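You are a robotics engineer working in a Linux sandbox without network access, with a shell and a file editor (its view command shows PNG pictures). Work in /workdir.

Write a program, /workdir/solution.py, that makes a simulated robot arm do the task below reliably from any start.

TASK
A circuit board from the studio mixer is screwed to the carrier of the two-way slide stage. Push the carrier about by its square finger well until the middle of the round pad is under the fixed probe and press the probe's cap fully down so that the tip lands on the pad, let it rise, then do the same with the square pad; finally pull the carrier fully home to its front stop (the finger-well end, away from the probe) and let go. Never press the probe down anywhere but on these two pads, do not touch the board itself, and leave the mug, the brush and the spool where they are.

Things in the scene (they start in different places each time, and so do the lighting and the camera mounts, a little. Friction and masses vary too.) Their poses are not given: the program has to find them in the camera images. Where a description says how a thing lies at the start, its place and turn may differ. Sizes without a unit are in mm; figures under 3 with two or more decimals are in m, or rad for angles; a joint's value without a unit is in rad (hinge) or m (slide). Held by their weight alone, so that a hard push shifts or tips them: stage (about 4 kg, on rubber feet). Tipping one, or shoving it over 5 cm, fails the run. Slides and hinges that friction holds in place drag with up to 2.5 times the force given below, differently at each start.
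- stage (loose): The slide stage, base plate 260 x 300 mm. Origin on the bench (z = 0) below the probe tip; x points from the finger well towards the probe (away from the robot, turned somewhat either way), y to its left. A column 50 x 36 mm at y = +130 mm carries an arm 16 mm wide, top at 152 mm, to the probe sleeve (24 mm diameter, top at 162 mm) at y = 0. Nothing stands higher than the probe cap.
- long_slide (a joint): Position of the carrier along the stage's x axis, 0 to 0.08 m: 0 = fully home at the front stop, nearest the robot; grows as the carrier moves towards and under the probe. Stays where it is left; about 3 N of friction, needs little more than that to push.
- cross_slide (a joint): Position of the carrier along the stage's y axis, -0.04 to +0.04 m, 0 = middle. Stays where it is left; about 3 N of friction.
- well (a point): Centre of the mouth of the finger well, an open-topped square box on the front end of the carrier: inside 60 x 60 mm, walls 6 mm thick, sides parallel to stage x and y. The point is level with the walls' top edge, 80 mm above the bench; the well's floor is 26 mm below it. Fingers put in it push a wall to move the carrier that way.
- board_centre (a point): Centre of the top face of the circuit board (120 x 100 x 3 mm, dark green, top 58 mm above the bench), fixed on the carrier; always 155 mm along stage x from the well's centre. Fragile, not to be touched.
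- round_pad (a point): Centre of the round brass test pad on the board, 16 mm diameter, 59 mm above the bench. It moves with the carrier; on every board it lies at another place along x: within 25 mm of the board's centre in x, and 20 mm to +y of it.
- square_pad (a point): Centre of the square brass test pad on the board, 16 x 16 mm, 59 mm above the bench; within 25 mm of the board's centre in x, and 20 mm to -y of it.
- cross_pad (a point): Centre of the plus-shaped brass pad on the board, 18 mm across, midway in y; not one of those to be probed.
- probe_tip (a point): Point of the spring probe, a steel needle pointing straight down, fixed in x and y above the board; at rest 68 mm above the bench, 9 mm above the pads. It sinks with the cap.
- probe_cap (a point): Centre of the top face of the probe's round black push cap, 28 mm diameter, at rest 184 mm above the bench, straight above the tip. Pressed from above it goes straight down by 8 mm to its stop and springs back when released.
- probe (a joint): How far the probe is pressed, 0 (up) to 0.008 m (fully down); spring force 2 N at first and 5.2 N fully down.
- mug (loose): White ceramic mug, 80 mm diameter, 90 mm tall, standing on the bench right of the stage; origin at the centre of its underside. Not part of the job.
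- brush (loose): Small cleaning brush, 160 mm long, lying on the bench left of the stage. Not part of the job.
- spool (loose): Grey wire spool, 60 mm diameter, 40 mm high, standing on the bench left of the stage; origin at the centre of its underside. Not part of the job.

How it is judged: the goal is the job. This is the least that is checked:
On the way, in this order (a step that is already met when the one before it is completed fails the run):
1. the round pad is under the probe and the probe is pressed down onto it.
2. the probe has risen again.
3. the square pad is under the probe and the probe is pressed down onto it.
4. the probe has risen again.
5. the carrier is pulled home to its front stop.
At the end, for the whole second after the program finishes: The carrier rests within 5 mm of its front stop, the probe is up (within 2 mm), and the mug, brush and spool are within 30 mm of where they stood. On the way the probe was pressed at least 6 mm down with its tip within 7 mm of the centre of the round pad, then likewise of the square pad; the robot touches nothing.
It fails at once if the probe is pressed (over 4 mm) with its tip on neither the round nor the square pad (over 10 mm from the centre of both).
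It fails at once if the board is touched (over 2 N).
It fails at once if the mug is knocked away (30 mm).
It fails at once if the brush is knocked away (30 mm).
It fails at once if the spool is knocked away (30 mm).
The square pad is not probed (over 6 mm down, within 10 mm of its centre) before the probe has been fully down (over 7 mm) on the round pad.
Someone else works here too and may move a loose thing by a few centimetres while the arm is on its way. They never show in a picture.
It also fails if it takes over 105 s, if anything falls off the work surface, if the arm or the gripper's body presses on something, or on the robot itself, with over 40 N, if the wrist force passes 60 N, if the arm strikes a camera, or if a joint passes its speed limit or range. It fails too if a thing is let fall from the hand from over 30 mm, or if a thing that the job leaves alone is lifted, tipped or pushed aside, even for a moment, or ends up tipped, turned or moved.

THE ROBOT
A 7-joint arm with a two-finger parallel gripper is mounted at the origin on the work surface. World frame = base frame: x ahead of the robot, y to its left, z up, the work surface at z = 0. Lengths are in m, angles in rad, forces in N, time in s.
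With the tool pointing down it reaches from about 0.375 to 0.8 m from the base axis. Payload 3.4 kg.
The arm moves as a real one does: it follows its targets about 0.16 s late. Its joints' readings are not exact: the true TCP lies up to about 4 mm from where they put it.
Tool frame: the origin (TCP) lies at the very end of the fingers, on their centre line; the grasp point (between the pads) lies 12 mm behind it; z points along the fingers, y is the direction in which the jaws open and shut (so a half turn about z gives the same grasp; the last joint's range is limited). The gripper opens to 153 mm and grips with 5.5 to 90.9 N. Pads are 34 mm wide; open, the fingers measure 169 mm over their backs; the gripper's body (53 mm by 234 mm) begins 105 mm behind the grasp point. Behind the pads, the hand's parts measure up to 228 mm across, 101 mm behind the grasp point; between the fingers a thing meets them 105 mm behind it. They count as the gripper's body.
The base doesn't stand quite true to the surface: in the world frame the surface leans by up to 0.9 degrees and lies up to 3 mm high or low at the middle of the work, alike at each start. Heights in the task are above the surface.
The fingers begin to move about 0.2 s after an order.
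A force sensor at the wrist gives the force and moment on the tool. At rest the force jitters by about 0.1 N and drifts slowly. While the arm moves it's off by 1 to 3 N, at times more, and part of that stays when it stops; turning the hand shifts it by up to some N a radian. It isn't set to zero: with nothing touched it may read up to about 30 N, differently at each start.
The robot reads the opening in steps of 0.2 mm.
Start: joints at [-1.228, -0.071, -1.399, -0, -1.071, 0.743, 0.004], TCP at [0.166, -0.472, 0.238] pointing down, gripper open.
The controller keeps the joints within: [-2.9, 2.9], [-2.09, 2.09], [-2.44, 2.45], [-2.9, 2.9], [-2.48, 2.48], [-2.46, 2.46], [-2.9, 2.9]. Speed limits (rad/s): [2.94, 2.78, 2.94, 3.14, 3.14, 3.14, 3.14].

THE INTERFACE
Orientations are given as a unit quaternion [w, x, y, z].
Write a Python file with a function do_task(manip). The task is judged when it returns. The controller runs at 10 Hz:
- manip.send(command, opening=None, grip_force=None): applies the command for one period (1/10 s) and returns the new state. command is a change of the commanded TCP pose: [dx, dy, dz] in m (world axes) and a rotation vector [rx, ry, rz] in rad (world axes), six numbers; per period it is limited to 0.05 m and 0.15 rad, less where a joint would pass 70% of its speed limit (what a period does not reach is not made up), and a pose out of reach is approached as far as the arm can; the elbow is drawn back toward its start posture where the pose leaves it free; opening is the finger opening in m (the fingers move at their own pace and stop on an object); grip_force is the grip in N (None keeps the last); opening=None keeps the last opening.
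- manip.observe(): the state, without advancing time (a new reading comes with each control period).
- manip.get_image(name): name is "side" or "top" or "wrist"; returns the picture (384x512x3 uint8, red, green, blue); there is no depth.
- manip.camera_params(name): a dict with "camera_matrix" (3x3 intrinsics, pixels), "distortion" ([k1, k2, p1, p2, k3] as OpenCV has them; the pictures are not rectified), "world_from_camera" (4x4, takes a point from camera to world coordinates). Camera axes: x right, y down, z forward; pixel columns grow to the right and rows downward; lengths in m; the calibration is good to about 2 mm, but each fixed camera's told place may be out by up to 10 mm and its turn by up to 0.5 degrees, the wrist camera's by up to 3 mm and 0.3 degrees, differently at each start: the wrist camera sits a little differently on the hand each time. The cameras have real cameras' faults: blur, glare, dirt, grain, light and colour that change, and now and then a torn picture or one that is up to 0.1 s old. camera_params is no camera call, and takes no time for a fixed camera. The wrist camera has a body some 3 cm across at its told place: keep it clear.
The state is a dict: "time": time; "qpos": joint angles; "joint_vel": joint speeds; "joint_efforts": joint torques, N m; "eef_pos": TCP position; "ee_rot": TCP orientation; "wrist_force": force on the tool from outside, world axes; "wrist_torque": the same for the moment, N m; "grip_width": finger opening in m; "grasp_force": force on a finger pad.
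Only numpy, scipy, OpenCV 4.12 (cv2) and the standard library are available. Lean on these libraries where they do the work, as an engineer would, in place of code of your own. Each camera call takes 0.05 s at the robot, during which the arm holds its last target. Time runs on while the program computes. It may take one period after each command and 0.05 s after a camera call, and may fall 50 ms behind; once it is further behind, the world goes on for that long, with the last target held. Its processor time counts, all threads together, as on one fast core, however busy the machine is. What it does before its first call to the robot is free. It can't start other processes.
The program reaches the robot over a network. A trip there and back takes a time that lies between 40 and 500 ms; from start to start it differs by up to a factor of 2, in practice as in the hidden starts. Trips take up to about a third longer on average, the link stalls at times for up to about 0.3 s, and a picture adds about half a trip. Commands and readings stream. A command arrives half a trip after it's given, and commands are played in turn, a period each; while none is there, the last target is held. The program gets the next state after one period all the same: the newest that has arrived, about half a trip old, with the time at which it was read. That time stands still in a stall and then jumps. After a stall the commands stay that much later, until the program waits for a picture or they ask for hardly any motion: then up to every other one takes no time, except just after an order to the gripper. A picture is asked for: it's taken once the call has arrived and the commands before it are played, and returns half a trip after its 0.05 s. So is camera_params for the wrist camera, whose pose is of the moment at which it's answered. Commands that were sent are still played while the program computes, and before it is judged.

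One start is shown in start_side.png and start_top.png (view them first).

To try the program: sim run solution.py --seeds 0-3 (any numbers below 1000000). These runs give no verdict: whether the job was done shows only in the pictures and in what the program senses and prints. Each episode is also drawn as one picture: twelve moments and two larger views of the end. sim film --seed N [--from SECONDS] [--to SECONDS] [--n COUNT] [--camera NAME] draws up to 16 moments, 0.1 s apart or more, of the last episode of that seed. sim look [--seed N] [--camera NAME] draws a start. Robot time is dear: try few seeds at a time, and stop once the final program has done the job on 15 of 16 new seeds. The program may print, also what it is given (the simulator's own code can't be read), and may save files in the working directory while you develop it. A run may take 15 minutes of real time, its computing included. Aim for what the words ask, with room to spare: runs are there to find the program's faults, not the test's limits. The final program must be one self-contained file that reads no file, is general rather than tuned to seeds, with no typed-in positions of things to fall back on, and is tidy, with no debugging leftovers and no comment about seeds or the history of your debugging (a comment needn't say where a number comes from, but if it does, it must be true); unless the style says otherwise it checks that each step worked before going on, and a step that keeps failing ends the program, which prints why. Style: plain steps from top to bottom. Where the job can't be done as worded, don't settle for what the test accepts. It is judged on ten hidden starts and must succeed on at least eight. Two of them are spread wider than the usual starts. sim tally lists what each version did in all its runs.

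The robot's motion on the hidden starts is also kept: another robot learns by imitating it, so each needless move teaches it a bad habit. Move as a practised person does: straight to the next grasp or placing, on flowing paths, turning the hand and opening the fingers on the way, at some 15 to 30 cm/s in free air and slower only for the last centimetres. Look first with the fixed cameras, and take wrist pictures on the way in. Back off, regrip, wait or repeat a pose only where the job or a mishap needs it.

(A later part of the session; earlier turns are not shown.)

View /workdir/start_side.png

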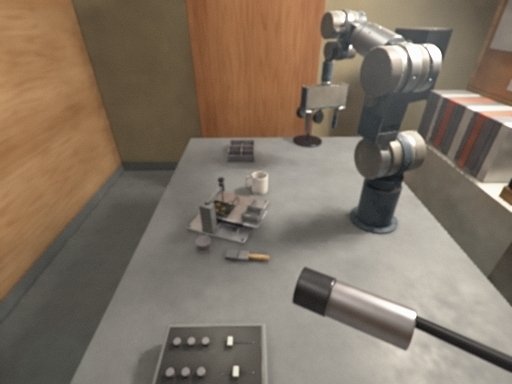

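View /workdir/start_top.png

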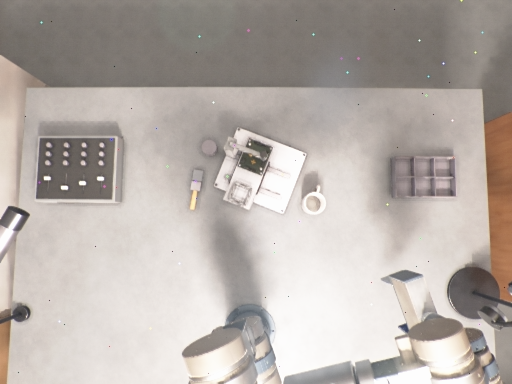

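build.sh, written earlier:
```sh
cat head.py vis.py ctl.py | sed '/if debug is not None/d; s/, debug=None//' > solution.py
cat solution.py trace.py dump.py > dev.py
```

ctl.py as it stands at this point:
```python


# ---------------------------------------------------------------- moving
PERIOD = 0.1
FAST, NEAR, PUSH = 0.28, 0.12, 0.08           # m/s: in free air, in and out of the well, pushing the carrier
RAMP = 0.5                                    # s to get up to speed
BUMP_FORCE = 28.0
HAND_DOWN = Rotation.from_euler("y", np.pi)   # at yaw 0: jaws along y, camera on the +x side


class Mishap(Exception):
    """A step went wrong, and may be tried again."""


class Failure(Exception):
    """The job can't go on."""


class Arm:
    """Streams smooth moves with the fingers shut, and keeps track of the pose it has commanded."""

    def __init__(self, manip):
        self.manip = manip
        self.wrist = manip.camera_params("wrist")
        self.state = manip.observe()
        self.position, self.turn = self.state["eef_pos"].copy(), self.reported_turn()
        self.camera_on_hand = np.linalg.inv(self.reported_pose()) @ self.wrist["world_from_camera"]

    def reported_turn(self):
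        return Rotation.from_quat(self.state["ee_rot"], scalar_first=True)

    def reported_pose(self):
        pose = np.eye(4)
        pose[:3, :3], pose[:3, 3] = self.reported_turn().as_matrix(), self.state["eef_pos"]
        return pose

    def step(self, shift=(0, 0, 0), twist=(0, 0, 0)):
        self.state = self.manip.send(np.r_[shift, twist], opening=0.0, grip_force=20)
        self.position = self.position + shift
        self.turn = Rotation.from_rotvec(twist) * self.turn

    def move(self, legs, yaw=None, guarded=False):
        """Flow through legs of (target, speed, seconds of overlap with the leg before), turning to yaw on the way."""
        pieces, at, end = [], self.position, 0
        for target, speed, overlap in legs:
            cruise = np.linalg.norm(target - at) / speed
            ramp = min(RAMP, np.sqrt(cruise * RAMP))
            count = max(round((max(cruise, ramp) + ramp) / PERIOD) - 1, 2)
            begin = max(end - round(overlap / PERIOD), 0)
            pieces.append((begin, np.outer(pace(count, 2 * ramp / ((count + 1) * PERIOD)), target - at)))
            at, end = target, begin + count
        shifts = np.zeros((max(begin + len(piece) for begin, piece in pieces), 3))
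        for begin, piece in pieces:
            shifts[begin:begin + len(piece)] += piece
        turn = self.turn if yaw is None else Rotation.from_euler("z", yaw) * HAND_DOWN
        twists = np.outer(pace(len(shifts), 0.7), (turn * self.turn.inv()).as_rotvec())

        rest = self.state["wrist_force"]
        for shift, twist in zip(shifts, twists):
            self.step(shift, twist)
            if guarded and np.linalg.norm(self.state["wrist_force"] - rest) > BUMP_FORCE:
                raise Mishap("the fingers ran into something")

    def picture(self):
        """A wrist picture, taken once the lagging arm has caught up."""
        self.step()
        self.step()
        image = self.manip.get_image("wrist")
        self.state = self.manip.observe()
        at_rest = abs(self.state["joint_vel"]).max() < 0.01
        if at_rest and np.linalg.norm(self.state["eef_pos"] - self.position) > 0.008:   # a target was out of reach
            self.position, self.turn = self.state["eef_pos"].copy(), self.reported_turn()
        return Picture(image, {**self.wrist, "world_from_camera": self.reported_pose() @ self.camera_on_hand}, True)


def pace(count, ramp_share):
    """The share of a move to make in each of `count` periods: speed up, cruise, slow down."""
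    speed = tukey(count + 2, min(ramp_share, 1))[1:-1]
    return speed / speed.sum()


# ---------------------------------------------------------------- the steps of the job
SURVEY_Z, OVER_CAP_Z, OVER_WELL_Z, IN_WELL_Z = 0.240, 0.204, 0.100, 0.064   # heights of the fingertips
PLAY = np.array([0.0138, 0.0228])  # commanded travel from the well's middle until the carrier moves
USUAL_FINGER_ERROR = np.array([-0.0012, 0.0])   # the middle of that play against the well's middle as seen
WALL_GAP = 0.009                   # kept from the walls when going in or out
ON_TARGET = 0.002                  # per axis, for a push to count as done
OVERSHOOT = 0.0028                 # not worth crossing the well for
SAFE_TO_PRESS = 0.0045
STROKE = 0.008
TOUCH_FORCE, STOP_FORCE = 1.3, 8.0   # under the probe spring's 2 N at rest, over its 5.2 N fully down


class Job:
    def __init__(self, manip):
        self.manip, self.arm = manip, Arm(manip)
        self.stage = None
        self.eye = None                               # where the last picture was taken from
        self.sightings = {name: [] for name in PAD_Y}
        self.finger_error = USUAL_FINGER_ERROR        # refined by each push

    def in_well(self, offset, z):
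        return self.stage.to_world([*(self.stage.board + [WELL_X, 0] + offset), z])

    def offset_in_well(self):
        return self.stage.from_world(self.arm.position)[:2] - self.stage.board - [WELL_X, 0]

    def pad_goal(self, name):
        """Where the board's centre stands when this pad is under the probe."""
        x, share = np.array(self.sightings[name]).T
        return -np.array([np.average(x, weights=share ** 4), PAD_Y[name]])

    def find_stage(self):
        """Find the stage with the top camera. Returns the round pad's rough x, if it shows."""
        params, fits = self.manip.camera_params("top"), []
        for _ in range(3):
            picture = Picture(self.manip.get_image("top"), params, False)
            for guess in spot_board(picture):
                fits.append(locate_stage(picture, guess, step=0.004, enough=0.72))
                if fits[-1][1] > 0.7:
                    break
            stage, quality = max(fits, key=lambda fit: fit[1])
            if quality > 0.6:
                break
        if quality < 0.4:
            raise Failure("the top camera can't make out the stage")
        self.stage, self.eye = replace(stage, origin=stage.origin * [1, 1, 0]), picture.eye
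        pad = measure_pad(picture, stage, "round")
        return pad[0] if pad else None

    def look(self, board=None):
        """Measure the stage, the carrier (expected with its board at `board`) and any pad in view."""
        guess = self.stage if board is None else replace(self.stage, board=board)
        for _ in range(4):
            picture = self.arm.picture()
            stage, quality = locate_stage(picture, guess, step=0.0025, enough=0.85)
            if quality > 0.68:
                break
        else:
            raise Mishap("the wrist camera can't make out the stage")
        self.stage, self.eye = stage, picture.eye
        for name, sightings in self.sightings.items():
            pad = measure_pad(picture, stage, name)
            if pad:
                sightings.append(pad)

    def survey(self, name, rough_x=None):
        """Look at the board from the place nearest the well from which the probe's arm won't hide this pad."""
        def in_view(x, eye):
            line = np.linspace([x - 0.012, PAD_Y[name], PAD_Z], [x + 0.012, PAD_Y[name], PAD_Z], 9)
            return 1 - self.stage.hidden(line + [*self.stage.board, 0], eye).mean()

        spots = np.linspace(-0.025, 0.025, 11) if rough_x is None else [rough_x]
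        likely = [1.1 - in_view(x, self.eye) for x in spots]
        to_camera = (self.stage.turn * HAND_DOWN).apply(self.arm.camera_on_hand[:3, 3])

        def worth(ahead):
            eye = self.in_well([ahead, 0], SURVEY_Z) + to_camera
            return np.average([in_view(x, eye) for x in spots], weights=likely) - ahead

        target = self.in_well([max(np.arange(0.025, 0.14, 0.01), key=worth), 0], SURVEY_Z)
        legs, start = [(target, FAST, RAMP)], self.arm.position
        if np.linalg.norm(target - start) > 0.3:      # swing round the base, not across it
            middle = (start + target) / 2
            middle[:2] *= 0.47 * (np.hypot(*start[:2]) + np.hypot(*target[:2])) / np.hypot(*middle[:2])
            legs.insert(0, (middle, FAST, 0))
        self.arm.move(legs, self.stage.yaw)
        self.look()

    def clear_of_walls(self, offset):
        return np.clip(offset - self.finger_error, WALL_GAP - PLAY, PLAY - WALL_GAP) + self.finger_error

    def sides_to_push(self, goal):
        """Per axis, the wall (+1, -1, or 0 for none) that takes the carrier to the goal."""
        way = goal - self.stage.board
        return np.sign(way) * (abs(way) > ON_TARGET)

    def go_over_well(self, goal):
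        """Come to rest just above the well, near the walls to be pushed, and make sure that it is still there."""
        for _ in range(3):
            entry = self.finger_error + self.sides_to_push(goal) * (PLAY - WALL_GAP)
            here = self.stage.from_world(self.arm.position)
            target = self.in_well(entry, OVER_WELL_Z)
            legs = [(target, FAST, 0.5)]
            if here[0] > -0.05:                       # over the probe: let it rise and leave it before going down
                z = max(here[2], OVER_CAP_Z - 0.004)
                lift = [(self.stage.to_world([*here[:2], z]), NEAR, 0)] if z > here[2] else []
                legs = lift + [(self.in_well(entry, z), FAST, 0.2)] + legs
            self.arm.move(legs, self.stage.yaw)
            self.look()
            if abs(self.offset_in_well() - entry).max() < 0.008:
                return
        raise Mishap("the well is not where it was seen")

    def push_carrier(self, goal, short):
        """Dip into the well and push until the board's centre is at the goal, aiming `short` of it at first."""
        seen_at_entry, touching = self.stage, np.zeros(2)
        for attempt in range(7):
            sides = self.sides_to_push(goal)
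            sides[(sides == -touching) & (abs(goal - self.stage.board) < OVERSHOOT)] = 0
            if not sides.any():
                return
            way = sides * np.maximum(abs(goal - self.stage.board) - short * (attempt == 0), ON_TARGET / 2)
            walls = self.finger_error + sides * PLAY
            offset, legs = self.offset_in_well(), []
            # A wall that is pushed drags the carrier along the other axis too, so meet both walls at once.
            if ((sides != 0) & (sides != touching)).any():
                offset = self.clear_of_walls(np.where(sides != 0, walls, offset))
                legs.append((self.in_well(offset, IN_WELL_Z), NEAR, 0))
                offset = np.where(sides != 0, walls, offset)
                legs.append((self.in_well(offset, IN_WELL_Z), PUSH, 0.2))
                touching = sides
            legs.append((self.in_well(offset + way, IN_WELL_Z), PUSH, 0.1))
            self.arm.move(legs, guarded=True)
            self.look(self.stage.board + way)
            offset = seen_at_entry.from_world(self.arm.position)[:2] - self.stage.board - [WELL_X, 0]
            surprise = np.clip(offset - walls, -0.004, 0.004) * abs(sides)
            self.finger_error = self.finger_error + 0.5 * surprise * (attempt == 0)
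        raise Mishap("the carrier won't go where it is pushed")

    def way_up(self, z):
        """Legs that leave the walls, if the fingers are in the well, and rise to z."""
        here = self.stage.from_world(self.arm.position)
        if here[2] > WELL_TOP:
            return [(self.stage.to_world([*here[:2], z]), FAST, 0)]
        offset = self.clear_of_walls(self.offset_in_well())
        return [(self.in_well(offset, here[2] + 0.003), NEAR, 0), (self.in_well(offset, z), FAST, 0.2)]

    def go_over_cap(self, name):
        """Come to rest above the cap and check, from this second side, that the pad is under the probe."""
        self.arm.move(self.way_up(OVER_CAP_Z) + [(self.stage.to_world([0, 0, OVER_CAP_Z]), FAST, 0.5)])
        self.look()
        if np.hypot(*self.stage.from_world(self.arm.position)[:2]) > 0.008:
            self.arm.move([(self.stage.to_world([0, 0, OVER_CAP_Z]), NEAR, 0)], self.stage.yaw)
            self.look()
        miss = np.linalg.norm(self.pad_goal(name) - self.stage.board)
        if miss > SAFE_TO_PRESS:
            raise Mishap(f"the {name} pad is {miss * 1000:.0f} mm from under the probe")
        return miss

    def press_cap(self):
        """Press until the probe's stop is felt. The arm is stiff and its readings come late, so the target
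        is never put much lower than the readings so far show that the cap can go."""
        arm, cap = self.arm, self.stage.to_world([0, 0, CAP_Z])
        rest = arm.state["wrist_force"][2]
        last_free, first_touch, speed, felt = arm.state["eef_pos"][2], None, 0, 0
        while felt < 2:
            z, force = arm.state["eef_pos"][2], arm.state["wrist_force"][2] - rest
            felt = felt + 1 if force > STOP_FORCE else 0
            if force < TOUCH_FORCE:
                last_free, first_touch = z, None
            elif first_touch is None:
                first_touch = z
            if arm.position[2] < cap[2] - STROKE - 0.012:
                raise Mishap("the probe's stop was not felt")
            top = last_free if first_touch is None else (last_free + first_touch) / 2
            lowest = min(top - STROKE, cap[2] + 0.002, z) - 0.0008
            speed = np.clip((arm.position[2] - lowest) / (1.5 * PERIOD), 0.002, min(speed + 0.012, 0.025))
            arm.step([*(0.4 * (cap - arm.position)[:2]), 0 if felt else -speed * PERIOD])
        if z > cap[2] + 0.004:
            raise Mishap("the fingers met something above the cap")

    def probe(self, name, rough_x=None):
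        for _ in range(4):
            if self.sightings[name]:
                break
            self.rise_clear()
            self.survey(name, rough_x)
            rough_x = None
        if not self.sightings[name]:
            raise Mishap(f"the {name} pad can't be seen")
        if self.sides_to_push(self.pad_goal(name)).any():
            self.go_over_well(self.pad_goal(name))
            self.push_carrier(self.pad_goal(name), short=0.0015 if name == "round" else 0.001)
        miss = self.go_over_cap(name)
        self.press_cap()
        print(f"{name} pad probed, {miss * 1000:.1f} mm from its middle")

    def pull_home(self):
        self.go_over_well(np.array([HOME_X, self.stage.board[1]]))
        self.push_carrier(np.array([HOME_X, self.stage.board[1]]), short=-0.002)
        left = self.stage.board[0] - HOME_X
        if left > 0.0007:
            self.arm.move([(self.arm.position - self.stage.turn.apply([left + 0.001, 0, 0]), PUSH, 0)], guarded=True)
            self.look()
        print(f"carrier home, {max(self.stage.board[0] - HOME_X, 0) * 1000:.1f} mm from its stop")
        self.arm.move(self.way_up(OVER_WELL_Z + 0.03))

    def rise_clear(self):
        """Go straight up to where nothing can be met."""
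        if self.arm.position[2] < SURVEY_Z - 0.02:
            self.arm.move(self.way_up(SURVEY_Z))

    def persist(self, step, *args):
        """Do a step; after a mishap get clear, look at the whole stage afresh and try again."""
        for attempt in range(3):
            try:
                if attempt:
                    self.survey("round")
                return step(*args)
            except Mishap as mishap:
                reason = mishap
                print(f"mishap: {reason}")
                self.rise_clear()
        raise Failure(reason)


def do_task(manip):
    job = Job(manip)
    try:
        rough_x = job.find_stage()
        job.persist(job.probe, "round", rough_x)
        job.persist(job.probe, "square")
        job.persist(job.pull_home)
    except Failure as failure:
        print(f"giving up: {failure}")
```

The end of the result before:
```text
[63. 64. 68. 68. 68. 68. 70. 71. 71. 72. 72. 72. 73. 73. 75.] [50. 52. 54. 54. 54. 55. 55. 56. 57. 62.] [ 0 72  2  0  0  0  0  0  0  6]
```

```bash
cd /workdir; sed -i 's/if fits\[-1\]\[1\] > 0.7:/if fits[-1][1] > 0.65:/' ctl.py; sh build.sh
cat > inj1.py <<'E'

_l2=Job.look; _n=[0]
def look2(J,*a):
    _l2(J,*a); _n[0]+=1
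    if _n[0]==1: J.stage=J.stage.changed(np.array([-.03,.03,0,0,0,.1,0,0])); print('  INJECT moved')
Job.look=look2
_f2=Job.find_stage
def f2(J):
    r=_f2(J); J.stage=J.stage.changed(np.array([.035,-.035,0,0,0,-.15,0,0])); return r
Job.find_stage=f2
E
cat > inj2.py <<'E'

_l2=Job.look; _n=[0]
def look2(J,*a):
    _l2(J,*a); _n[0]+=1
    if _n[0]==3: raise Mishap('injected in the well')
Job.look=look2
_p2=Job.press_cap; _m=[0]
def p2(J):
    _p2(J); _m[0]+=1
    if _m[0]==2: raise Mishap('injected at the cap')
Job.press_cap=p2
E
cat dev.py inj1.py > dev1.py; cat dev.py inj2.py > dev2.py
sim run dev1.py --seeds 60 > o1.txt & sim run dev2.py --seeds 73 > o2.txt & sim run dev1.py --seeds 53 > o3.txt; wait; cat o1.txt o3.txt o2.txt
```

```text
seed 60: ran (36.45 s, 0.87 s of it while the program computed)
  peaks (forces smoothed over 0.04 s; joint_speed as a share of its limit): {'wrist_N': 15.7, 'joint_speed': 0.24}
  printed:
      top [642.9  37.4  -0. ] 53.4 [23.8 20. ] 0.023
      3.8 [637.   44.1  -4.6] 53.7 b [24.8 20.6] off [ 61.1 -28.9] z 245 lag [ 0.4  1.1 -0.6] F [ 7.4 -5.7 -6.2]
      INJECT moved
    mishap: the wrist camera can't make out the stage
      10.1 [636.9  42.2  -4. ] 53.4 b [24.8 20.9] off [104.3  31. ] z 239 lag [ 0.5  1.1 -0.4] F [ 6.6 -4.4 -6.8]
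      11.9 [639.3  43.1  -3.6] 53.4 b [24.8 21.4] off [ -8.2 -12.9] z 99 lag [-0.9  1.3 -2.6] F [ 7.  -5.  -6.4]
      14.6 [636.3  43.8  -2.7] 53.5 b [-25.3 -22. ] off [-10.  -21.8] z 63 lag [ 0.7 -1.9 -0.5] F [12.   2.3 -5. ]
      16.8 [636.1  42.2  -4.2] 53.4 b [-25.4 -22.2] off [181.6  23. ] z 205 lag [ 0.4  1.8 -1. ] F [ 6.9 -4.9 -6.8]
      press 10.3:0.8 7.8:-0.1 5.1:0.4 3.3:2.4 2.5:2.7 1.7:2.8 -0.0:3.3 -1.5:4.3 -3.1:4.5 -3.6:4.9 -3.7:5.1 -3.8:8.5 -3.8:9.7 -3.8:11.4
      pads {'round': [(23.0, 1.0), (23.0, 1.0)], 'square': [(25.0, 1.0), (24.5, 1.0), (24.5, 1.0)]}
    round pad probed, 3.3 mm from its middle
      21.1 [638.   43.6  -2.6] 53.5 b [-25.4 -22.1] off [-1.5 16.4] z 98 lag [-0.9  0.6 -2.2] F [ 6.9 -5.4 -6.4]
      23.4 [636.9  43.3  -1.7] 53.5 b [-25.4  16.5] off [-0.6 26.2] z 63 lag [-2.6  1.8 -1.3] F [  5.2 -12.2 -11.1]
      24.1 [636.9  43.4  -1.6] 53.5 b [-25.4  19.9] off [-0.6 26.3] z 64 lag [-2.7  1.8 -1.2] F [  6.1 -12.2 -12.6]
      26.4 [636.   42.2  -4.4] 53.5 b [-25.2  19.9] off [181.4 -19.9] z 207 lag [ 0.4  1.2 -1.5] F [ 7.1 -4.8 -6.6]
      press 12.2:-0.2 11.4:0.7 9.1:-0.7 6.7:-0.2 4.4:1.3 3.3:1.9 2.6:2.7 1.2:3.3 -0.0:4.2 -2.0:3.9 -2.3:4.4 -2.5:4.5 -2.6:4.7 -3.0:4.7 -3.2:4.8 -3.5:4.7 -3.6:6.9 -3.6:7.5 -3.6:9.9 -3.7:11.3 -3.7:12.7
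      pads {'round': [(23.0, 1.0), (23.0, 1.0), (23.5, 0.9)], 'square': [(25.0, 1.0), (24.5, 1.0), (24.5, 1.0)]}
    square pad probed, 0.5 mm from its middle
      31.5 [638.5  43.2  -2.1] 53.5 b [-25.3  20.2] off [-6.2  4.2] z 98 lag [-1.1  0.9 -2.2] F [ 6.7 -4.8 -6.6]
      33.5 [636.6  43.3  -1.9] 53.5 b [-42.5  20.1] off [-17.   3.] z 64 lag [-1.3 -0.  -1.1] F [12.4 -5.6 -5.2]
      34.2 [636.8  43.7  -1.6] 53.6 b [-45.2  20. ] off [-17.7   3. ] z 64 lag [-1.7 -0.5 -1. ] F [16.9 -5.1 -6.2]
    carrier home, 0.3 mm from its stop
    d/r_648_12.pkl [0.34, 0.66, 0.94, 0.28, 0.19, 0.2, 0.2, 1.0, 0.96, 0.97, 1.0, 1.0, 0.9, 0.92, 1.0, 1.0, 0.98, 0.96]
seed 60 drawn, picture: /workdir/pics/film_26_60.png
1 run
seed 53: ran (31.32 s, 0.21 s of it while the program computed)
  peaks (forces smoothed over 0.04 s; joint_speed as a share of its limit): {'wrist_N': 16.36, 'joint_speed': 0.29}
  printed:
      top [654.1 175.9  -0. ] 42.9 [-36.5  22.5] 0.016
      4.1 [661.  189.7  -5.1] 42.6 b [-36.6  25.3] off [ 51.  -19.3] z 245 lag [ 0.4  2.1 -0.5] F [25.  -4.7 -7.1]
      INJECT moved
      5.8 [661.3 187.7  -2.2] 43.0 b [-36.7  25.1] off [-25.1   0.6] z 97 lag [-1.2  0.  -1.8] F [25.4 -5.4 -6.8]
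      6.8 [658.9 186.9  -3.5] 42.6 b [-36.6  24.8] off [  5.8 -15.7] z 101 lag [ 0.6  0.5 -0.1] F [24.5 -4.9 -7.2]
      9.3 [659.4 187.3  -3.3] 42.8 b [-17.5 -17.1] off [ 12.9 -23.6] z 64 lag [ 1.8 -0.1 -0.8] F [21.   0.9 -0.3]
      10.1 [659.6 187.4  -3.3] 42.8 b [-15.3 -19.8] off [ 13.  -23.7] z 64 lag [ 2.  -0.1 -0.7] F [21.4  0.7 -1.4]
      12.3 [657.3 187.1  -6.3] 42.8 b [-15.  -20.4] off [171.5  19. ] z 207 lag [ 0.2  1.2 -1.8] F [25.  -5.6 -7.3]
      press 12.7:0.4 10.6:0.6 7.7:0.3 5.2:1.6 3.5:2.5 2.9:2.4 2.1:3.1 1.0:3.6 -0.2:3.5 -1.0:3.9 -1.3:4.2 -1.4:4.0 -1.6:4.3 -1.9:4.5 -2.1:4.3 -2.2:4.4 -2.3:7.5 -2.3:9.4 -2.4:10.3 -2.4:12.9
      pads {'round': [(15.0, 1.0)], 'square': [(9.0, 1.0), (9.5, 1.0)]}
    round pad probed, 0.4 mm from its middle
      17.2 [660.9 187.6  -3.1] 42.8 b [-15.2 -20.1] off [ 1.5 15.1] z 97 lag [-1.   0.1 -1.9] F [24.6 -5.  -6.6]
      19.6 [659.6 187.2  -2.7] 42.8 b [-7.6 17.8] off [11.7 22.6] z 64 lag [-1.4  1.5 -0.9] F [ 21.5 -10.9  -8.2]
      20.4 [659.6 187.2  -2.7] 42.8 b [-7.6 20. ] off [11.7 22.6] z 64 lag [-1.4  1.5 -0.6] F [ 22.3 -11.  -10.6]
      22.6 [657.7 187.7  -8.3] 42.8 b [-7.1 19.7] off [163.3 -21.4] z 210 lag [ 0.4  0.8 -1.8] F [25.5 -5.1 -7. ]
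      press 15.1:0.9 13.1:0.1 11.0:-0.2 7.9:-0.1 5.6:1.5 3.5:2.8 2.7:3.3 2.2:3.5 1.2:4.4 0.3:4.7 -0.4:11.8 -0.4:11.9 -0.4:12.8
      pads {'round': [(15.0, 1.0), (17.5, 1.0)], 'square': [(9.0, 1.0), (9.5, 1.0), (11.0, 0.7)]}
    square pad probed, 2.3 mm from its middle
      26.8 [661.2 187.4  -2.9] 42.8 b [-7.4 20.1] off [-9.  2.] z 95 lag [-1.4  0.  -2.2] F [24.9 -5.  -6.7]
      29.1 [659.9 187.5  -2.5] 42.9 b [-45.4  20. ] off [-17.    1.4] z 64 lag [-2.3 -0.9 -1.2] F [36.2 -3.8 -6.1]
    carrier home, 0.1 mm from its stop
    d/r_623_130.pkl [0.32, 0.73, 0.91, 1.0, 1.0, 0.95, 0.95, 0.97, 1.0, 0.96, 0.98, 0.9, 1.0, 1.0]
seed 53 drawn, picture: /workdir/pics/film_24_53.png
1 run
seed 73: ran (36.34 s, 0.07 s of it while the program computed)
  peaks (forces smoothed over 0.04 s; joint_speed as a share of its limit): {'wrist_N': 13.32, 'joint_speed': 0.26}
  printed:
      top [616.6  84.8  -0. ] 47.4 [-27.5  -0.1] 0.0175
      3.2 [617.2  92.7  -2.3] 47.7 b [-27.3   1.1] off [18.6 -5.4] z 242 lag [ 0.7  2.  -0.5] F [15.  -2.4 -0.6]
      4.6 [618.1  90.9  -0.6] 47.6 b [-27.8   1.4] off [  4.9 -12.7] z 98 lag [-1.2  0.3 -2.1] F [15.1 -1.9 -0.3]
      6.6 [616.5  91.   -0.7] 47.5 b [-17.5 -18.2] off [ 11.7 -24.6] z 64 lag [ 1.8 -0.6 -0.6] F [11.5  4.6  4.6]
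    mishap: injected in the well
      8.6 [617.9  91.   -1.8] 47.3 b [-17.5 -18.2] off [23.9  0.7] z 241 lag [ 0.2  0.  -0.3] F [15.1 -2.  -0.4]
      10.0 [615.5  90.1  -2.4] 47.4 b [-17.1 -18.2] off [174.3  17.2] z 205 lag [1.1 0.8 0.4] F [15.  -2.4 -0.6]
      press 7.3:1.1 5.0:0.7 3.3:0.3 2.1:2.5 0.7:3.0 -0.5:3.8 -3.0:4.3 -4.4:4.6 -5.0:5.0 -5.2:5.3 -5.4:5.2 -5.7:7.7 -5.7:8.8 -5.7:10.2 -5.8:12.0
      pads {'round': [(18.0, 1.0)], 'square': [(-16.5, 1.0), (-16.5, 1.0), (-16.5, 1.0), (-16.5, 1.0), (-16.5, 1.0)]}
    round pad probed, 2.0 mm from its middle
      14.3 [618.6  91.2  -0.9] 47.6 b [-18.  -17.9] off [ 1.5 15.5] z 99 lag [-1.   0.8 -2.1] F [14.8 -1.7 -0.3]
      16.7 [616.5  90.5  -0.9] 47.5 b [18.8 18.3] off [11.2 22.3] z 64 lag [-1.4  1.3 -0.6] F [11.6 -8.5 -4.5]
      18.7 [615.1  89.9  -3.3] 47.5 b [19.2 18.6] off [137.  -19.1] z 206 lag [ 0.6  1.1 -1.8] F [14.4 -1.9 -0.3]
      press 10.0:0.0 8.1:-0.6 5.4:-0.1 3.7:0.1 2.8:1.8 2.0:2.4 -0.3:3.1 -2.7:3.5 -3.9:4.7 -4.4:4.6 -4.5:4.6 -4.8:8.0 -4.8:8.4 -4.8:10.1
      pads {'round': [(18.0, 1.0), (18.0, 1.0)], 'square': [(-16.5, 1.0), (-16.5, 1.0), (-16.5, 1.0), (-16.5, 1.0), (-16.5, 1.0), (-16.5, 1.0), (-16.5, 0.6)]}
    mishap: injected at the cap
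      22.3 [616.6  90.6  -3. ] 47.4 b [19.  18.6] off [133.9   0.5] z 240 lag [ 0.2  0.2 -0.8] F [14.6 -2.  -0.3]
      24.1 [617.7  90.9  -1. ] 47.5 b [18.8 18.5] off [-8.5  1.3] z 98 lag [-1.3  0.8 -2.5] F [14.7 -2.  -0.3]
      25.6 [616.5  90.6  -0.8] 47.5 b [17.9 18.4] off [-16.1   0.8] z 64 lag [-1.1 -0.3 -1. ] F [18.4 -2.7 -1.2]
      27.5 [615.1  90.2  -3.3] 47.4 b [17.7 18.4] off [138.5 -19.2] z 207 lag [ 0.7  1.3 -1.6] F [14.6 -1.9 -0.3]
      press 10.5:0.3 7.9:0.3 5.8:0.1 3.9:-0.6 2.8:1.7 1.8:2.4 0.4:3.1 -2.3:3.3 -3.7:4.1 -4.3:4.9 -4.5:5.0 -4.7:7.0 -4.8:8.5 -4.8:9.7 -4.8:11.5
      pads {'round': [(18.0, 1.0), (18.0, 1.0), (18.0, 1.0), (18.0, 1.0)], 'square': [(-16.5, 1.0), (-16.5, 1.0), (-16.5, 1.0), (-16.5, 1.0), (-16.5, 1.0), (-16.5, 1.0), (-16.5, 0.6)]}
    square pad probed, 2.0 mm from its middle
      31.7 [618.2  90.5  -0.8] 47.5 b [17.3 18.6] off [-9.7  2.5] z 98 lag [-1.2  0.5 -2.3] F [15.2 -2.4  0.2]
      34.2 [616.4  90.2  -0.4] 47.6 b [-45.4  18.5] off [-17.5   1.8] z 64 lag [-1.9 -1.2 -0.7] F [27.6 -2.7 -1. ]
    carrier home, 0.1 mm from its stop
    d/r_617_85.pkl [0.83, 1.0, 1.0, 0.9, 1.0, 0.99, 0.99, 0.98, 0.99, 0.99, 1.0, 0.94, 1.0, 0.98, 0.95]
seed 73 drawn, picture: /workdir/pics/film_25_73.png
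1 run
```

```bash
cd /workdir; cat solution.py; python3 -m pyflakes solution.py 2>/dev/null; awk 'length>120' solution.py
```

```text
"""Probe the round pad and then the square pad of the board on the slide stage, then pull the carrier home.

The top camera finds the stage; after that every wrist picture is fitted with an edge model of the base plate
and the board, which tells where the carrier stands under the probe. The fingers stay shut throughout.
"""
from dataclasses import dataclass, replace

import cv2
import numpy as np
from scipy.signal.windows import tukey
from scipy.spatial.transform import Rotation

# ---------------------------------------------------------------- the stage (m)
PLATE_Z, BOARD_Z, PAD_Z, CAP_Z = 0.011, 0.058, 0.059, 0.184
WELL_X, WELL_TOP = -0.155, 0.080   # x from the board's centre
HOME_X = -0.0455                   # the board's centre with the carrier at its front stop
PAD_Y = {"round": 0.020, "square": -0.020}
PAD_HALF = 0.008

# Boxes (low corner, high corner) that can hide other parts from a camera.
FIXED_BOXES = np.array([
    [[-0.010, 0.000, 0.130], [0.010, 0.140, 0.153]],     # arm
    [[-0.015, -0.015, 0.125], [0.015, 0.015, 0.185]],    # sleeve and cap
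    [[-0.008, -0.008, 0.095], [0.008, 0.008, 0.125]],    # probe body
    [[-0.004, -0.004, 0.068], [0.004, 0.004, 0.095]],    # needle
    [[-0.027, 0.110, 0.014], [0.027, 0.150, 0.145]]])    # column
CARRIER_BOXES = np.array([
    [[-0.203, -0.058, 0.020], [0.068, 0.058, 0.055]],    # carrier
    [[-0.193, -0.038, 0.055], [-0.117, 0.038, 0.081]]])  # well
# Where the hand, with shut fingers, shows in the wrist picture (pixels).
HAND_OUTLINE = np.array([[0, 308], [70, 308], [80, 283], [170, 283], [216, 205], [250, 205], [256, 283],
                         [335, 283], [340, 308], [512, 308], [512, 384], [0, 384]])


def rectangle(x0, x1, half_y, z, bright):
    """Edge samples of an outline: rows of point, direction from dark to bright, weight."""
    sign = 1 if bright else -1
    xs, ys = np.arange(x0 + 0.004, x1, 0.008), np.arange(0.004 - half_y, half_y, 0.008)
    return np.array([[x, s * half_y, z, 0, -s * sign, 0, 0.5] for x in xs for s in (-1, 1)]
                    + [[x, y, z, s * sign, 0, 0, 0.5] for y in ys for x, s in ((x0, 1), (x1, -1))])


def disc(x, y, z, radius, bright):
    """Edge samples of a screw head, as for rectangle()."""
    sign = -1 if bright else 1
    return np.array([[x + radius * np.cos(a), y + radius * np.sin(a), z, sign * np.cos(a), sign * np.sin(a), 0, 1]
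                     for a in np.arange(12) * np.pi / 6])


PLATE_EDGES = np.vstack([rectangle(-0.160, 0.100, 0.150, PLATE_Z, True)]
                        + [disc(x, y, 0.013, 0.005, False) for x in (-0.1515, 0.0915) for y in (-0.1417, 0.1417)])
BOARD_OUTLINE = rectangle(-0.0605, 0.0605, 0.0505, BOARD_Z, False)
BOARD_EDGES = np.vstack([BOARD_OUTLINE]
                        + [disc(x, y, 0.061, 0.004, True) for x in (-0.0526, 0.0526) for y in (-0.0444, 0.0444)])
EDGES = np.vstack([PLATE_EDGES, BOARD_EDGES])
ON_BOARD = np.arange(len(EDGES)) >= len(PLATE_EDGES)


@dataclass
class Stage:
    """The stage's pose in the world, and the board's centre (x, y) in the stage's frame."""
    origin: np.ndarray
    turn: Rotation
    board: np.ndarray

    @property
    def yaw(self):
        return self.turn.as_euler("ZYX")[0]

    def to_world(self, points):
        return self.turn.apply(points) + self.origin

    def from_world(self, points):
        return self.turn.inv().apply(points - self.origin)

    def edge_points(self):
        return EDGES[:, :3] + np.outer(ON_BOARD, [*self.board, 0])

    def changed(self, d):
        """Moved by d: shift (3) and turn (3) along the stage's own axes, then the board's shift (2)."""
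        return Stage(self.to_world(d[:3]), self.turn * Rotation.from_rotvec(d[3:6]), self.board + d[6:])

    def hidden(self, points, eye):
        """Which of the points (stage frame) the stage itself hides from the eye (world)."""
        boxes = np.vstack([FIXED_BOXES, CARRIER_BOXES + [*self.board, 0]])
        ray = self.from_world(eye) - points + 1e-9
        t = (boxes[:, :, None] - points) / ray
        enter, leave = t.min(1).max(-1), t.max(1).min(-1)
        return ((enter < leave) & (leave > 0)).any(0)


# ---------------------------------------------------------------- seeing
class Picture:
    def __init__(self, image, params, hand_in_view):
        self.image = image
        self.matrix, self.distortion = params["camera_matrix"], params["distortion"]
        self.pose = params["world_from_camera"]
        self.eye = self.pose[:3, 3]
        self.grey = image.astype(np.float32).mean(2)
        self.shade = np.log(self.grey + 20)
        self.clear = np.zeros(image.shape[:2], np.uint8)
        self.clear[4:-4, 4:-4] = 1
        if hand_in_view:
            cv2.fillPoly(self.clear, [HAND_OUTLINE], 0)

    def project(self, points):
        local = (points - self.eye) @ self.pose[:3, :3]
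        x, y = local[..., 0] / local[..., 2], local[..., 1] / local[..., 2]
        k1, k2, p1, p2, k3 = self.distortion
        r2 = np.minimum(x * x + y * y, 1.2)
        radial = 1 + r2 * (k1 + r2 * (k2 + r2 * k3))
        bent = np.stack([x * radial + 2 * p1 * x * y + p2 * (r2 + 2 * x * x),
                         y * radial + 2 * p2 * x * y + p1 * (r2 + 2 * y * y)], -1)
        return bent * np.diag(self.matrix)[:2] + self.matrix[:2, 2]

    def plan_view(self, layer, stage, xs, ys, z):
        """A layer resampled on a level grid of the stage's frame (rows x, columns y), and where it is valid."""
        grid = np.stack(np.broadcast_arrays(xs[:, None], ys[None], z), -1)
        pixels = self.project(stage.to_world(grid.reshape(-1, 3))).reshape(len(xs), len(ys), 2)
        return sample(layer, pixels), sample(self.clear, pixels, cv2.INTER_NEAREST) > 0, grid


def sample(layer, pixels, how=cv2.INTER_LINEAR):
    return cv2.remap(layer, pixels.astype(np.float32), None, how, borderMode=cv2.BORDER_REPLICATE)


def slopes(view, valid, blur):
    """Gradient of a plan view as complex numbers x + iy, strong edges capped at length 1."""
    smooth = cv2.GaussianBlur(view, (0, 0), blur)
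    g = (cv2.Scharr(smooth, -1, 0, 1) + 1j * cv2.Scharr(smooth, -1, 1, 0)) / 32
    return g / (abs(g) + 0.05) * cv2.erode(valid.astype(np.uint8), np.ones((5, 5)))


def edge_match(g, edges, step):
    """How well an outline fits the gradient g with its origin at each cell."""
    cells = np.round(edges[:, :2] / step).astype(int)
    low = np.minimum(cells.min(0), 0)
    kernel = np.zeros((*(cells.max(0) - low + 1), 2), np.float32)
    np.add.at(kernel, tuple((cells - low).T), edges[:, 3:5] * edges[:, 6:] / edges[:, 6].sum())
    return sum(cv2.filter2D(part.astype(np.float32), -1, kernel[..., i], anchor=(-int(low[1]), -int(low[0])),
                            borderType=cv2.BORDER_CONSTANT) for i, part in enumerate((g.real, g.imag)))


def spot_board(picture):
    """First guesses from a fixed camera, best first: board-sized patches darker than what lies on all their sides."""
    step = 0.004
    level = Stage(np.zeros(3), Rotation.identity(), np.zeros(2))
    view, _, grid = picture.plan_view(picture.shade, level, np.arange(0.35, 0.95, step), np.arange(-0.45, 0.45, step), BOARD_Z)
    x, y = np.mgrid[-24:25, -24:25] * step
    radius, sector = np.hypot(x, y), np.round(np.arctan2(y, x) / (np.pi / 2)) % 4

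    def mean(mask):
        return cv2.filter2D(view, -1, (mask / mask.sum()).astype(np.float32))

    contrast = np.array([mean((abs(radius - 0.085) < 0.012) & (sector == k)) for k in range(4)]) - mean(radius < 0.052)
    score = contrast.mean(0) + contrast.min(0)
    for _ in range(3):
        place = grid[np.unravel_index(score.argmax(), score.shape)] * [1, 1, 0]
        score[np.linalg.norm((grid - place)[..., :2], axis=-1) < 0.08] = -np.inf
        for yaw in 0, 0.8, -0.8:   # a search settles the yaw only to within 45 degrees of its start
            yield replace(level, origin=place, turn=Rotation.from_euler("z", yaw))


def search_stage(picture, guess, reach, step):
    """The stage's pose to a few mm, with the board within `reach` of where the guess has it."""
    axis = np.arange(-reach - 0.22, reach + 0.22, step)
    stage = Stage(guess.to_world([*guess.board, 0]), guess.turn, np.zeros(2))

    def gradient(z):
        view, valid, grid = picture.plan_view(picture.shade, stage, axis, axis, z)
        return slopes(view, valid, 1.0), grid[..., :2]

    # The stage's long edges run along its x or y: seen along the right yaw they pile up most sharply.
    g, xy = gradient(BOARD_Z)
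    strong = (abs(g) > 0.3) & (np.linalg.norm(xy - [-0.03, 0], axis=-1) < 0.24)
    g, place = g[strong], xy[strong] @ [1, 1j] / step

    def sharpness(yaw):
        back = np.exp(-1j * yaw)
        return sum((np.bincount((part(place * back) + len(axis)).astype(int), part(g * back)) ** 2).sum()
                   for part in (np.real, np.imag))

    yaw = max(np.radians(np.arange(-45, 45.5, 0.5)), key=sharpness)
    stage = stage.changed(np.array([0, 0, 0, 0, 0, yaw, 0, 0]))

    def best(z, edges, centre, limit):
        g, xy = gradient(z)
        score = np.where((abs(xy - centre) < limit).all(-1), edge_match(g, edges, step), -1)
        return xy[np.unravel_index(score.argmax(), score.shape)]

    board = best(BOARD_Z, BOARD_OUTLINE, 0, reach)
    origin = best(PLATE_Z, PLATE_EDGES, board, [0.07, 0.05])
    return stage.changed(np.r_[origin, 0, 0, 0, 0, board - origin])


def fit_stage(picture, start):
    """Fit the model's edges to the picture. Returns the stage and the share of plate and board edges found."""
    smooth = cv2.GaussianBlur(picture.grey, (0, 0), 0.7)
    trust = 1 / np.array([0.05, 0.05, 0.006, 0.004, 0.004, 0.1, 0.05, 0.05])
    d = np.zeros(8)
    for reach in (6, 4, 3, 2, 2):
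        stage = start.changed(d)
        points = stage.edge_points()
        pixels = picture.project(stage.to_world(points))
        along = picture.project(stage.to_world(points + 1e-3 * np.cross(EDGES[:, 3:6], [0, 0, 1]))) - pixels
        normal = along[:, ::-1] * [1, -1] / np.linalg.norm(along, axis=1, keepdims=True)
        seen = (sample(picture.clear, pixels[None], cv2.INTER_NEAREST)[0] > 0) & ~stage.hidden(points, picture.eye)

        offsets = np.arange(-reach - 0.5, reach + 0.6, 0.25)
        profile = sample(smooth, pixels[:, None] + offsets[:, None] * normal[:, None], cv2.INTER_CUBIC)
        rise = (profile[:, 4:] - profile[:, :-4]) / (profile.mean(1, keepdims=True) + 20)
        offsets = offsets[2:-2]
        pick = (rise * np.exp(-0.5 * (offsets / (2 * reach)) ** 2)).argmax(1)
        found = seen & (rise[np.arange(len(pick)), pick] > 0.02) & (abs(offsets[pick]) < reach)
        error = offsets[pick]

        def across(nudge):
            moved = start.changed(d + nudge)
            return ((picture.project(moved.to_world(moved.edge_points())) - pixels) * normal).sum(1)

        jacobian = np.stack([across(1e-4 * e) for e in np.eye(8)], 1) / 1e-4
        change = np.zeros(8)
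        for _ in range(6):
            left = error - jacobian @ change
            weight = found * EDGES[:, 6] ** 2 / (1 + (left / (0.3 * reach)) ** 2)
            change = np.linalg.solve(jacobian.T @ (weight[:, None] * jacobian) + np.diag(trust ** 2),
                                     jacobian.T @ (weight * error) - trust ** 2 * d)
        d = d + change
    good = found & (abs(left) < 1.2)
    shares = [(good & part) @ EDGES[:, 6] / max((seen & part) @ EDGES[:, 6], 30) for part in (~ON_BOARD, ON_BOARD)]
    return start.changed(d), shares


def locate_stage(picture, guess, step, enough):
    """The best fit of the stage and its quality (0 to 1): from the guess itself, else after a search near it."""
    def starts():
        yield guess
        rough = search_stage(picture, guess, 0.07, step)
        for aside in (0, 0), (1, 1), (-1, 1), (1, -1), (-1, -1), (0, 2), (0, -2), (2, 0), (-2, 0):
            yield replace(rough, board=rough.board + 0.005 * np.array(aside))

    best = guess, 0
    for start in starts():
        stage, shares = fit_stage(picture, replace(start, turn=Rotation.from_euler("z", start.yaw)))
        if min(shares) > best[1]:
            best = stage, min(shares)
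        if best[1] > enough:
            break
    return best


def measure_pad(picture, stage, name):
    """The pad's x from the board's centre and the share of it in view, or None if it doesn't show."""
    step = 0.0005
    xs, ys = np.arange(-80, 81) * step, np.arange(-20, 21) * step
    rgb = picture.image.astype(np.float32)
    view, valid, grid = picture.plan_view(rgb[..., 0] - 0.6 * rgb[..., 2], stage,
                                          xs + stage.board[0], ys + stage.board[1] + PAD_Y[name], PAD_Z)
    valid &= ~stage.hidden(grid.reshape(-1, 3), picture.eye).reshape(valid.shape)
    x, y = np.meshgrid(np.arange(-26, 27) * step, ys, indexing="ij")
    size = np.hypot(x, y) if name == "round" else np.maximum(abs(x), abs(y))
    shape = np.clip((PAD_HALF - size) / 0.002 + 0.5, 0, 1)
    best, result = 0.8, None
    for i in range(len(xs) - len(x) + 1):
        use = valid[i:i + len(x)]
        share = shape[use].sum() / shape.sum()
        if share > 0.2:
            values = view[i:i + len(x)][use]
            match = np.corrcoef(values, shape[use])[0, 1] if values.std() > 4 else 0
            if match > best:
                best, result = match, (xs[i + len(x) // 2], share)
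    return result if result and result[1] > 0.6 else None


# ---------------------------------------------------------------- moving
PERIOD = 0.1
FAST, NEAR, PUSH = 0.28, 0.12, 0.08           # m/s: in free air, in and out of the well, pushing the carrier
RAMP = 0.5                                    # s to get up to speed
BUMP_FORCE = 28.0
HAND_DOWN = Rotation.from_euler("y", np.pi)   # at yaw 0: jaws along y, camera on the +x side


class Mishap(Exception):
    """A step went wrong, and may be tried again."""


class Failure(Exception):
    """The job can't go on."""


class Arm:
    """Streams smooth moves with the fingers shut, and keeps track of the pose it has commanded."""

    def __init__(self, manip):
        self.manip = manip
        self.wrist = manip.camera_params("wrist")
        self.state = manip.observe()
        self.position, self.turn = self.state["eef_pos"].copy(), self.reported_turn()
        self.camera_on_hand = np.linalg.inv(self.reported_pose()) @ self.wrist["world_from_camera"]

    def reported_turn(self):
        return Rotation.from_quat(self.state["ee_rot"], scalar_first=True)

    def reported_pose(self):
        pose = np.eye(4)
        pose[:3, :3], pose[:3, 3] = self.reported_turn().as_matrix(), self.state["eef_pos"]
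        return pose

    def step(self, shift=(0, 0, 0), twist=(0, 0, 0)):
        self.state = self.manip.send(np.r_[shift, twist], opening=0.0, grip_force=20)
        self.position = self.position + shift
        self.turn = Rotation.from_rotvec(twist) * self.turn

    def move(self, legs, yaw=None, guarded=False):
        """Flow through legs of (target, speed, seconds of overlap with the leg before), turning to yaw on the way."""
        pieces, at, end = [], self.position, 0
        for target, speed, overlap in legs:
            cruise = np.linalg.norm(target - at) / speed
            ramp = min(RAMP, np.sqrt(cruise * RAMP))
            count = max(round((max(cruise, ramp) + ramp) / PERIOD) - 1, 2)
            begin = max(end - round(overlap / PERIOD), 0)
            pieces.append((begin, np.outer(pace(count, 2 * ramp / ((count + 1) * PERIOD)), target - at)))
            at, end = target, begin + count
        shifts = np.zeros((max(begin + len(piece) for begin, piece in pieces), 3))
        for begin, piece in pieces:
            shifts[begin:begin + len(piece)] += piece
        turn = self.turn if yaw is None else Rotation.from_euler("z", yaw) * HAND_DOWN
        twists = np.outer(pace(len(shifts), 0.7), (turn * self.turn.inv()).as_rotvec())

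        rest = self.state["wrist_force"]
        for shift, twist in zip(shifts, twists):
            self.step(shift, twist)
            if guarded and np.linalg.norm(self.state["wrist_force"] - rest) > BUMP_FORCE:
                raise Mishap("the fingers ran into something")

    def picture(self):
        """A wrist picture, taken once the lagging arm has caught up."""
        self.step()
        self.step()
        image = self.manip.get_image("wrist")
        self.state = self.manip.observe()
        at_rest = abs(self.state["joint_vel"]).max() < 0.01
        if at_rest and np.linalg.norm(self.state["eef_pos"] - self.position) > 0.008:   # a target was out of reach
            self.position, self.turn = self.state["eef_pos"].copy(), self.reported_turn()
        return Picture(image, {**self.wrist, "world_from_camera": self.reported_pose() @ self.camera_on_hand}, True)


def pace(count, ramp_share):
    """The share of a move to make in each of `count` periods: speed up, cruise, slow down."""
    speed = tukey(count + 2, min(ramp_share, 1))[1:-1]
    return speed / speed.sum()


# ---------------------------------------------------------------- the steps of the job
SURVEY_Z, OVER_CAP_Z, OVER_WELL_Z, IN_WELL_Z = 0.240, 0.204, 0.100, 0.064   # heights of the fingertips
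PLAY = np.array([0.0138, 0.0228])  # commanded travel from the well's middle until the carrier moves
USUAL_FINGER_ERROR = np.array([-0.0012, 0.0])   # the middle of that play against the well's middle as seen
WALL_GAP = 0.009                   # kept from the walls when going in or out
ON_TARGET = 0.002                  # per axis, for a push to count as done
OVERSHOOT = 0.0028                 # not worth crossing the well for
SAFE_TO_PRESS = 0.0045
STROKE = 0.008
TOUCH_FORCE, STOP_FORCE = 1.3, 8.0   # under the probe spring's 2 N at rest, over its 5.2 N fully down


class Job:
    def __init__(self, manip):
        self.manip, self.arm = manip, Arm(manip)
        self.stage = None
        self.eye = None                               # where the last picture was taken from
        self.sightings = {name: [] for name in PAD_Y}
        self.finger_error = USUAL_FINGER_ERROR        # refined by each push

    def in_well(self, offset, z):
        return self.stage.to_world([*(self.stage.board + [WELL_X, 0] + offset), z])

    def offset_in_well(self):
        return self.stage.from_world(self.arm.position)[:2] - self.stage.board - [WELL_X, 0]

    def pad_goal(self, name):
        """Where the board's centre stands when this pad is under the probe."""
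        x, share = np.array(self.sightings[name]).T
        return -np.array([np.average(x, weights=share ** 4), PAD_Y[name]])

    def find_stage(self):
        """Find the stage with the top camera. Returns the round pad's rough x, if it shows."""
        params, fits = self.manip.camera_params("top"), []
        for _ in range(3):
            picture = Picture(self.manip.get_image("top"), params, False)
            for guess in spot_board(picture):
                fits.append(locate_stage(picture, guess, step=0.004, enough=0.72))
                if fits[-1][1] > 0.65:
                    break
            stage, quality = max(fits, key=lambda fit: fit[1])
            if quality > 0.6:
                break
        if quality < 0.4:
            raise Failure("the top camera can't make out the stage")
        self.stage, self.eye = replace(stage, origin=stage.origin * [1, 1, 0]), picture.eye
        pad = measure_pad(picture, stage, "round")
        return pad[0] if pad else None

    def look(self, board=None):
        """Measure the stage, the carrier (expected with its board at `board`) and any pad in view."""
        guess = self.stage if board is None else replace(self.stage, board=board)
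        for _ in range(4):
            picture = self.arm.picture()
            stage, quality = locate_stage(picture, guess, step=0.0025, enough=0.85)
            if quality > 0.68:
                break
        else:
            raise Mishap("the wrist camera can't make out the stage")
        self.stage, self.eye = stage, picture.eye
        for name, sightings in self.sightings.items():
            pad = measure_pad(picture, stage, name)
            if pad:
                sightings.append(pad)

    def survey(self, name, rough_x=None):
        """Look at the board from the place nearest the well from which the probe's arm won't hide this pad."""
        def in_view(x, eye):
            line = np.linspace([x - 0.012, PAD_Y[name], PAD_Z], [x + 0.012, PAD_Y[name], PAD_Z], 9)
            return 1 - self.stage.hidden(line + [*self.stage.board, 0], eye).mean()

        spots = np.linspace(-0.025, 0.025, 11) if rough_x is None else [rough_x]
        likely = [1.1 - in_view(x, self.eye) for x in spots]
        to_camera = (self.stage.turn * HAND_DOWN).apply(self.arm.camera_on_hand[:3, 3])

        def worth(ahead):
            eye = self.in_well([ahead, 0], SURVEY_Z) + to_camera
            return np.average([in_view(x, eye) for x in spots], weights=likely) - ahead

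        target = self.in_well([max(np.arange(0.025, 0.14, 0.01), key=worth), 0], SURVEY_Z)
        legs, start = [(target, FAST, RAMP)], self.arm.position
        if np.linalg.norm(target - start) > 0.3:      # swing round the base, not across it
            middle = (start + target) / 2
            middle[:2] *= 0.47 * (np.hypot(*start[:2]) + np.hypot(*target[:2])) / np.hypot(*middle[:2])
            legs.insert(0, (middle, FAST, 0))
        self.arm.move(legs, self.stage.yaw)
        self.look()

    def clear_of_walls(self, offset):
        return np.clip(offset - self.finger_error, WALL_GAP - PLAY, PLAY - WALL_GAP) + self.finger_error

    def sides_to_push(self, goal):
        """Per axis, the wall (+1, -1, or 0 for none) that takes the carrier to the goal."""
        way = goal - self.stage.board
        return np.sign(way) * (abs(way) > ON_TARGET)

    def go_over_well(self, goal):
        """Come to rest just above the well, near the walls to be pushed, and make sure that it is still there."""
        for _ in range(3):
            entry = self.finger_error + self.sides_to_push(goal) * (PLAY - WALL_GAP)
            here = self.stage.from_world(self.arm.position)
            target = self.in_well(entry, OVER_WELL_Z)
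            legs = [(target, FAST, 0.5)]
            if here[0] > -0.05:                       # over the probe: let it rise and leave it before going down
                z = max(here[2], OVER_CAP_Z - 0.004)
                lift = [(self.stage.to_world([*here[:2], z]), NEAR, 0)] if z > here[2] else []
                legs = lift + [(self.in_well(entry, z), FAST, 0.2)] + legs
            self.arm.move(legs, self.stage.yaw)
            self.look()
            if abs(self.offset_in_well() - entry).max() < 0.008:
                return
        raise Mishap("the well is not where it was seen")

    def push_carrier(self, goal, short):
        """Dip into the well and push until the board's centre is at the goal, aiming `short` of it at first."""
        seen_at_entry, touching = self.stage, np.zeros(2)
        for attempt in range(7):
            sides = self.sides_to_push(goal)
            sides[(sides == -touching) & (abs(goal - self.stage.board) < OVERSHOOT)] = 0
            if not sides.any():
                return
            way = sides * np.maximum(abs(goal - self.stage.board) - short * (attempt == 0), ON_TARGET / 2)
            walls = self.finger_error + sides * PLAY
            offset, legs = self.offset_in_well(), []
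            # A wall that is pushed drags the carrier along the other axis too, so meet both walls at once.
            if ((sides != 0) & (sides != touching)).any():
                offset = self.clear_of_walls(np.where(sides != 0, walls, offset))
                legs.append((self.in_well(offset, IN_WELL_Z), NEAR, 0))
                offset = np.where(sides != 0, walls, offset)
                legs.append((self.in_well(offset, IN_WELL_Z), PUSH, 0.2))
                touching = sides
            legs.append((self.in_well(offset + way, IN_WELL_Z), PUSH, 0.1))
            self.arm.move(legs, guarded=True)
            self.look(self.stage.board + way)
            offset = seen_at_entry.from_world(self.arm.position)[:2] - self.stage.board - [WELL_X, 0]
            surprise = np.clip(offset - walls, -0.004, 0.004) * abs(sides)
            self.finger_error = self.finger_error + 0.5 * surprise * (attempt == 0)
        raise Mishap("the carrier won't go where it is pushed")

    def way_up(self, z):
        """Legs that leave the walls, if the fingers are in the well, and rise to z."""
        here = self.stage.from_world(self.arm.position)
        if here[2] > WELL_TOP:
            return [(self.stage.to_world([*here[:2], z]), FAST, 0)]
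        offset = self.clear_of_walls(self.offset_in_well())
        return [(self.in_well(offset, here[2] + 0.003), NEAR, 0), (self.in_well(offset, z), FAST, 0.2)]

    def go_over_cap(self, name):
        """Come to rest above the cap and check, from this second side, that the pad is under the probe."""
        self.arm.move(self.way_up(OVER_CAP_Z) + [(self.stage.to_world([0, 0, OVER_CAP_Z]), FAST, 0.5)])
        self.look()
        if np.hypot(*self.stage.from_world(self.arm.position)[:2]) > 0.008:
            self.arm.move([(self.stage.to_world([0, 0, OVER_CAP_Z]), NEAR, 0)], self.stage.yaw)
            self.look()
        miss = np.linalg.norm(self.pad_goal(name) - self.stage.board)
        if miss > SAFE_TO_PRESS:
            raise Mishap(f"the {name} pad is {miss * 1000:.0f} mm from under the probe")
        return miss

    def press_cap(self):
        """Press until the probe's stop is felt. The arm is stiff and its readings come late, so the target
        is never put much lower than the readings so far show that the cap can go."""
        arm, cap = self.arm, self.stage.to_world([0, 0, CAP_Z])
        rest = arm.state["wrist_force"][2]
        last_free, first_touch, speed, felt = arm.state["eef_pos"][2], None, 0, 0
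        while felt < 2:
            z, force = arm.state["eef_pos"][2], arm.state["wrist_force"][2] - rest
            felt = felt + 1 if force > STOP_FORCE else 0
            if force < TOUCH_FORCE:
                last_free, first_touch = z, None
            elif first_touch is None:
                first_touch = z
            if arm.position[2] < cap[2] - STROKE - 0.012:
                raise Mishap("the probe's stop was not felt")
            top = last_free if first_touch is None else (last_free + first_touch) / 2
            lowest = min(top - STROKE, cap[2] + 0.002, z) - 0.0008
            speed = np.clip((arm.position[2] - lowest) / (1.5 * PERIOD), 0.002, min(speed + 0.012, 0.025))
            arm.step([*(0.4 * (cap - arm.position)[:2]), 0 if felt else -speed * PERIOD])
        if z > cap[2] + 0.004:
            raise Mishap("the fingers met something above the cap")

    def probe(self, name, rough_x=None):
        for _ in range(4):
            if self.sightings[name]:
                break
            self.rise_clear()
            self.survey(name, rough_x)
            rough_x = None
        if not self.sightings[name]:
            raise Mishap(f"the {name} pad can't be seen")
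        if self.sides_to_push(self.pad_goal(name)).any():
            self.go_over_well(self.pad_goal(name))
            self.push_carrier(self.pad_goal(name), short=0.0015 if name == "round" else 0.001)
        miss = self.go_over_cap(name)
        self.press_cap()
        print(f"{name} pad probed, {miss * 1000:.1f} mm from its middle")

    def pull_home(self):
        self.go_over_well(np.array([HOME_X, self.stage.board[1]]))
        self.push_carrier(np.array([HOME_X, self.stage.board[1]]), short=-0.002)
        left = self.stage.board[0] - HOME_X
        if left > 0.0007:
            self.arm.move([(self.arm.position - self.stage.turn.apply([left + 0.001, 0, 0]), PUSH, 0)], guarded=True)
            self.look()
        print(f"carrier home, {max(self.stage.board[0] - HOME_X, 0) * 1000:.1f} mm from its stop")
        self.arm.move(self.way_up(OVER_WELL_Z + 0.03))

    def rise_clear(self):
        """Go straight up to where nothing can be met."""
        if self.arm.position[2] < SURVEY_Z - 0.02:
            self.arm.move(self.way_up(SURVEY_Z))

    def persist(self, step, *args):
        """Do a step; after a mishap get clear, look at the whole stage afresh and try again."""
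        for attempt in range(3):
            try:
                if attempt:
                    self.survey("round")
                return step(*args)
            except Mishap as mishap:
                reason = mishap
                print(f"mishap: {reason}")
                self.rise_clear()
        raise Failure(reason)


def do_task(manip):
    job = Job(manip)
    try:
        rough_x = job.find_stage()
        job.persist(job.probe, "round", rough_x)
        job.persist(job.probe, "square")
        job.persist(job.pull_home)
    except Failure as failure:
        print(f"giving up: {failure}")
    view, _, grid = picture.plan_view(picture.shade, level, np.arange(0.35, 0.95, step), np.arange(-0.45, 0.45, step), BOARD_Z)
```

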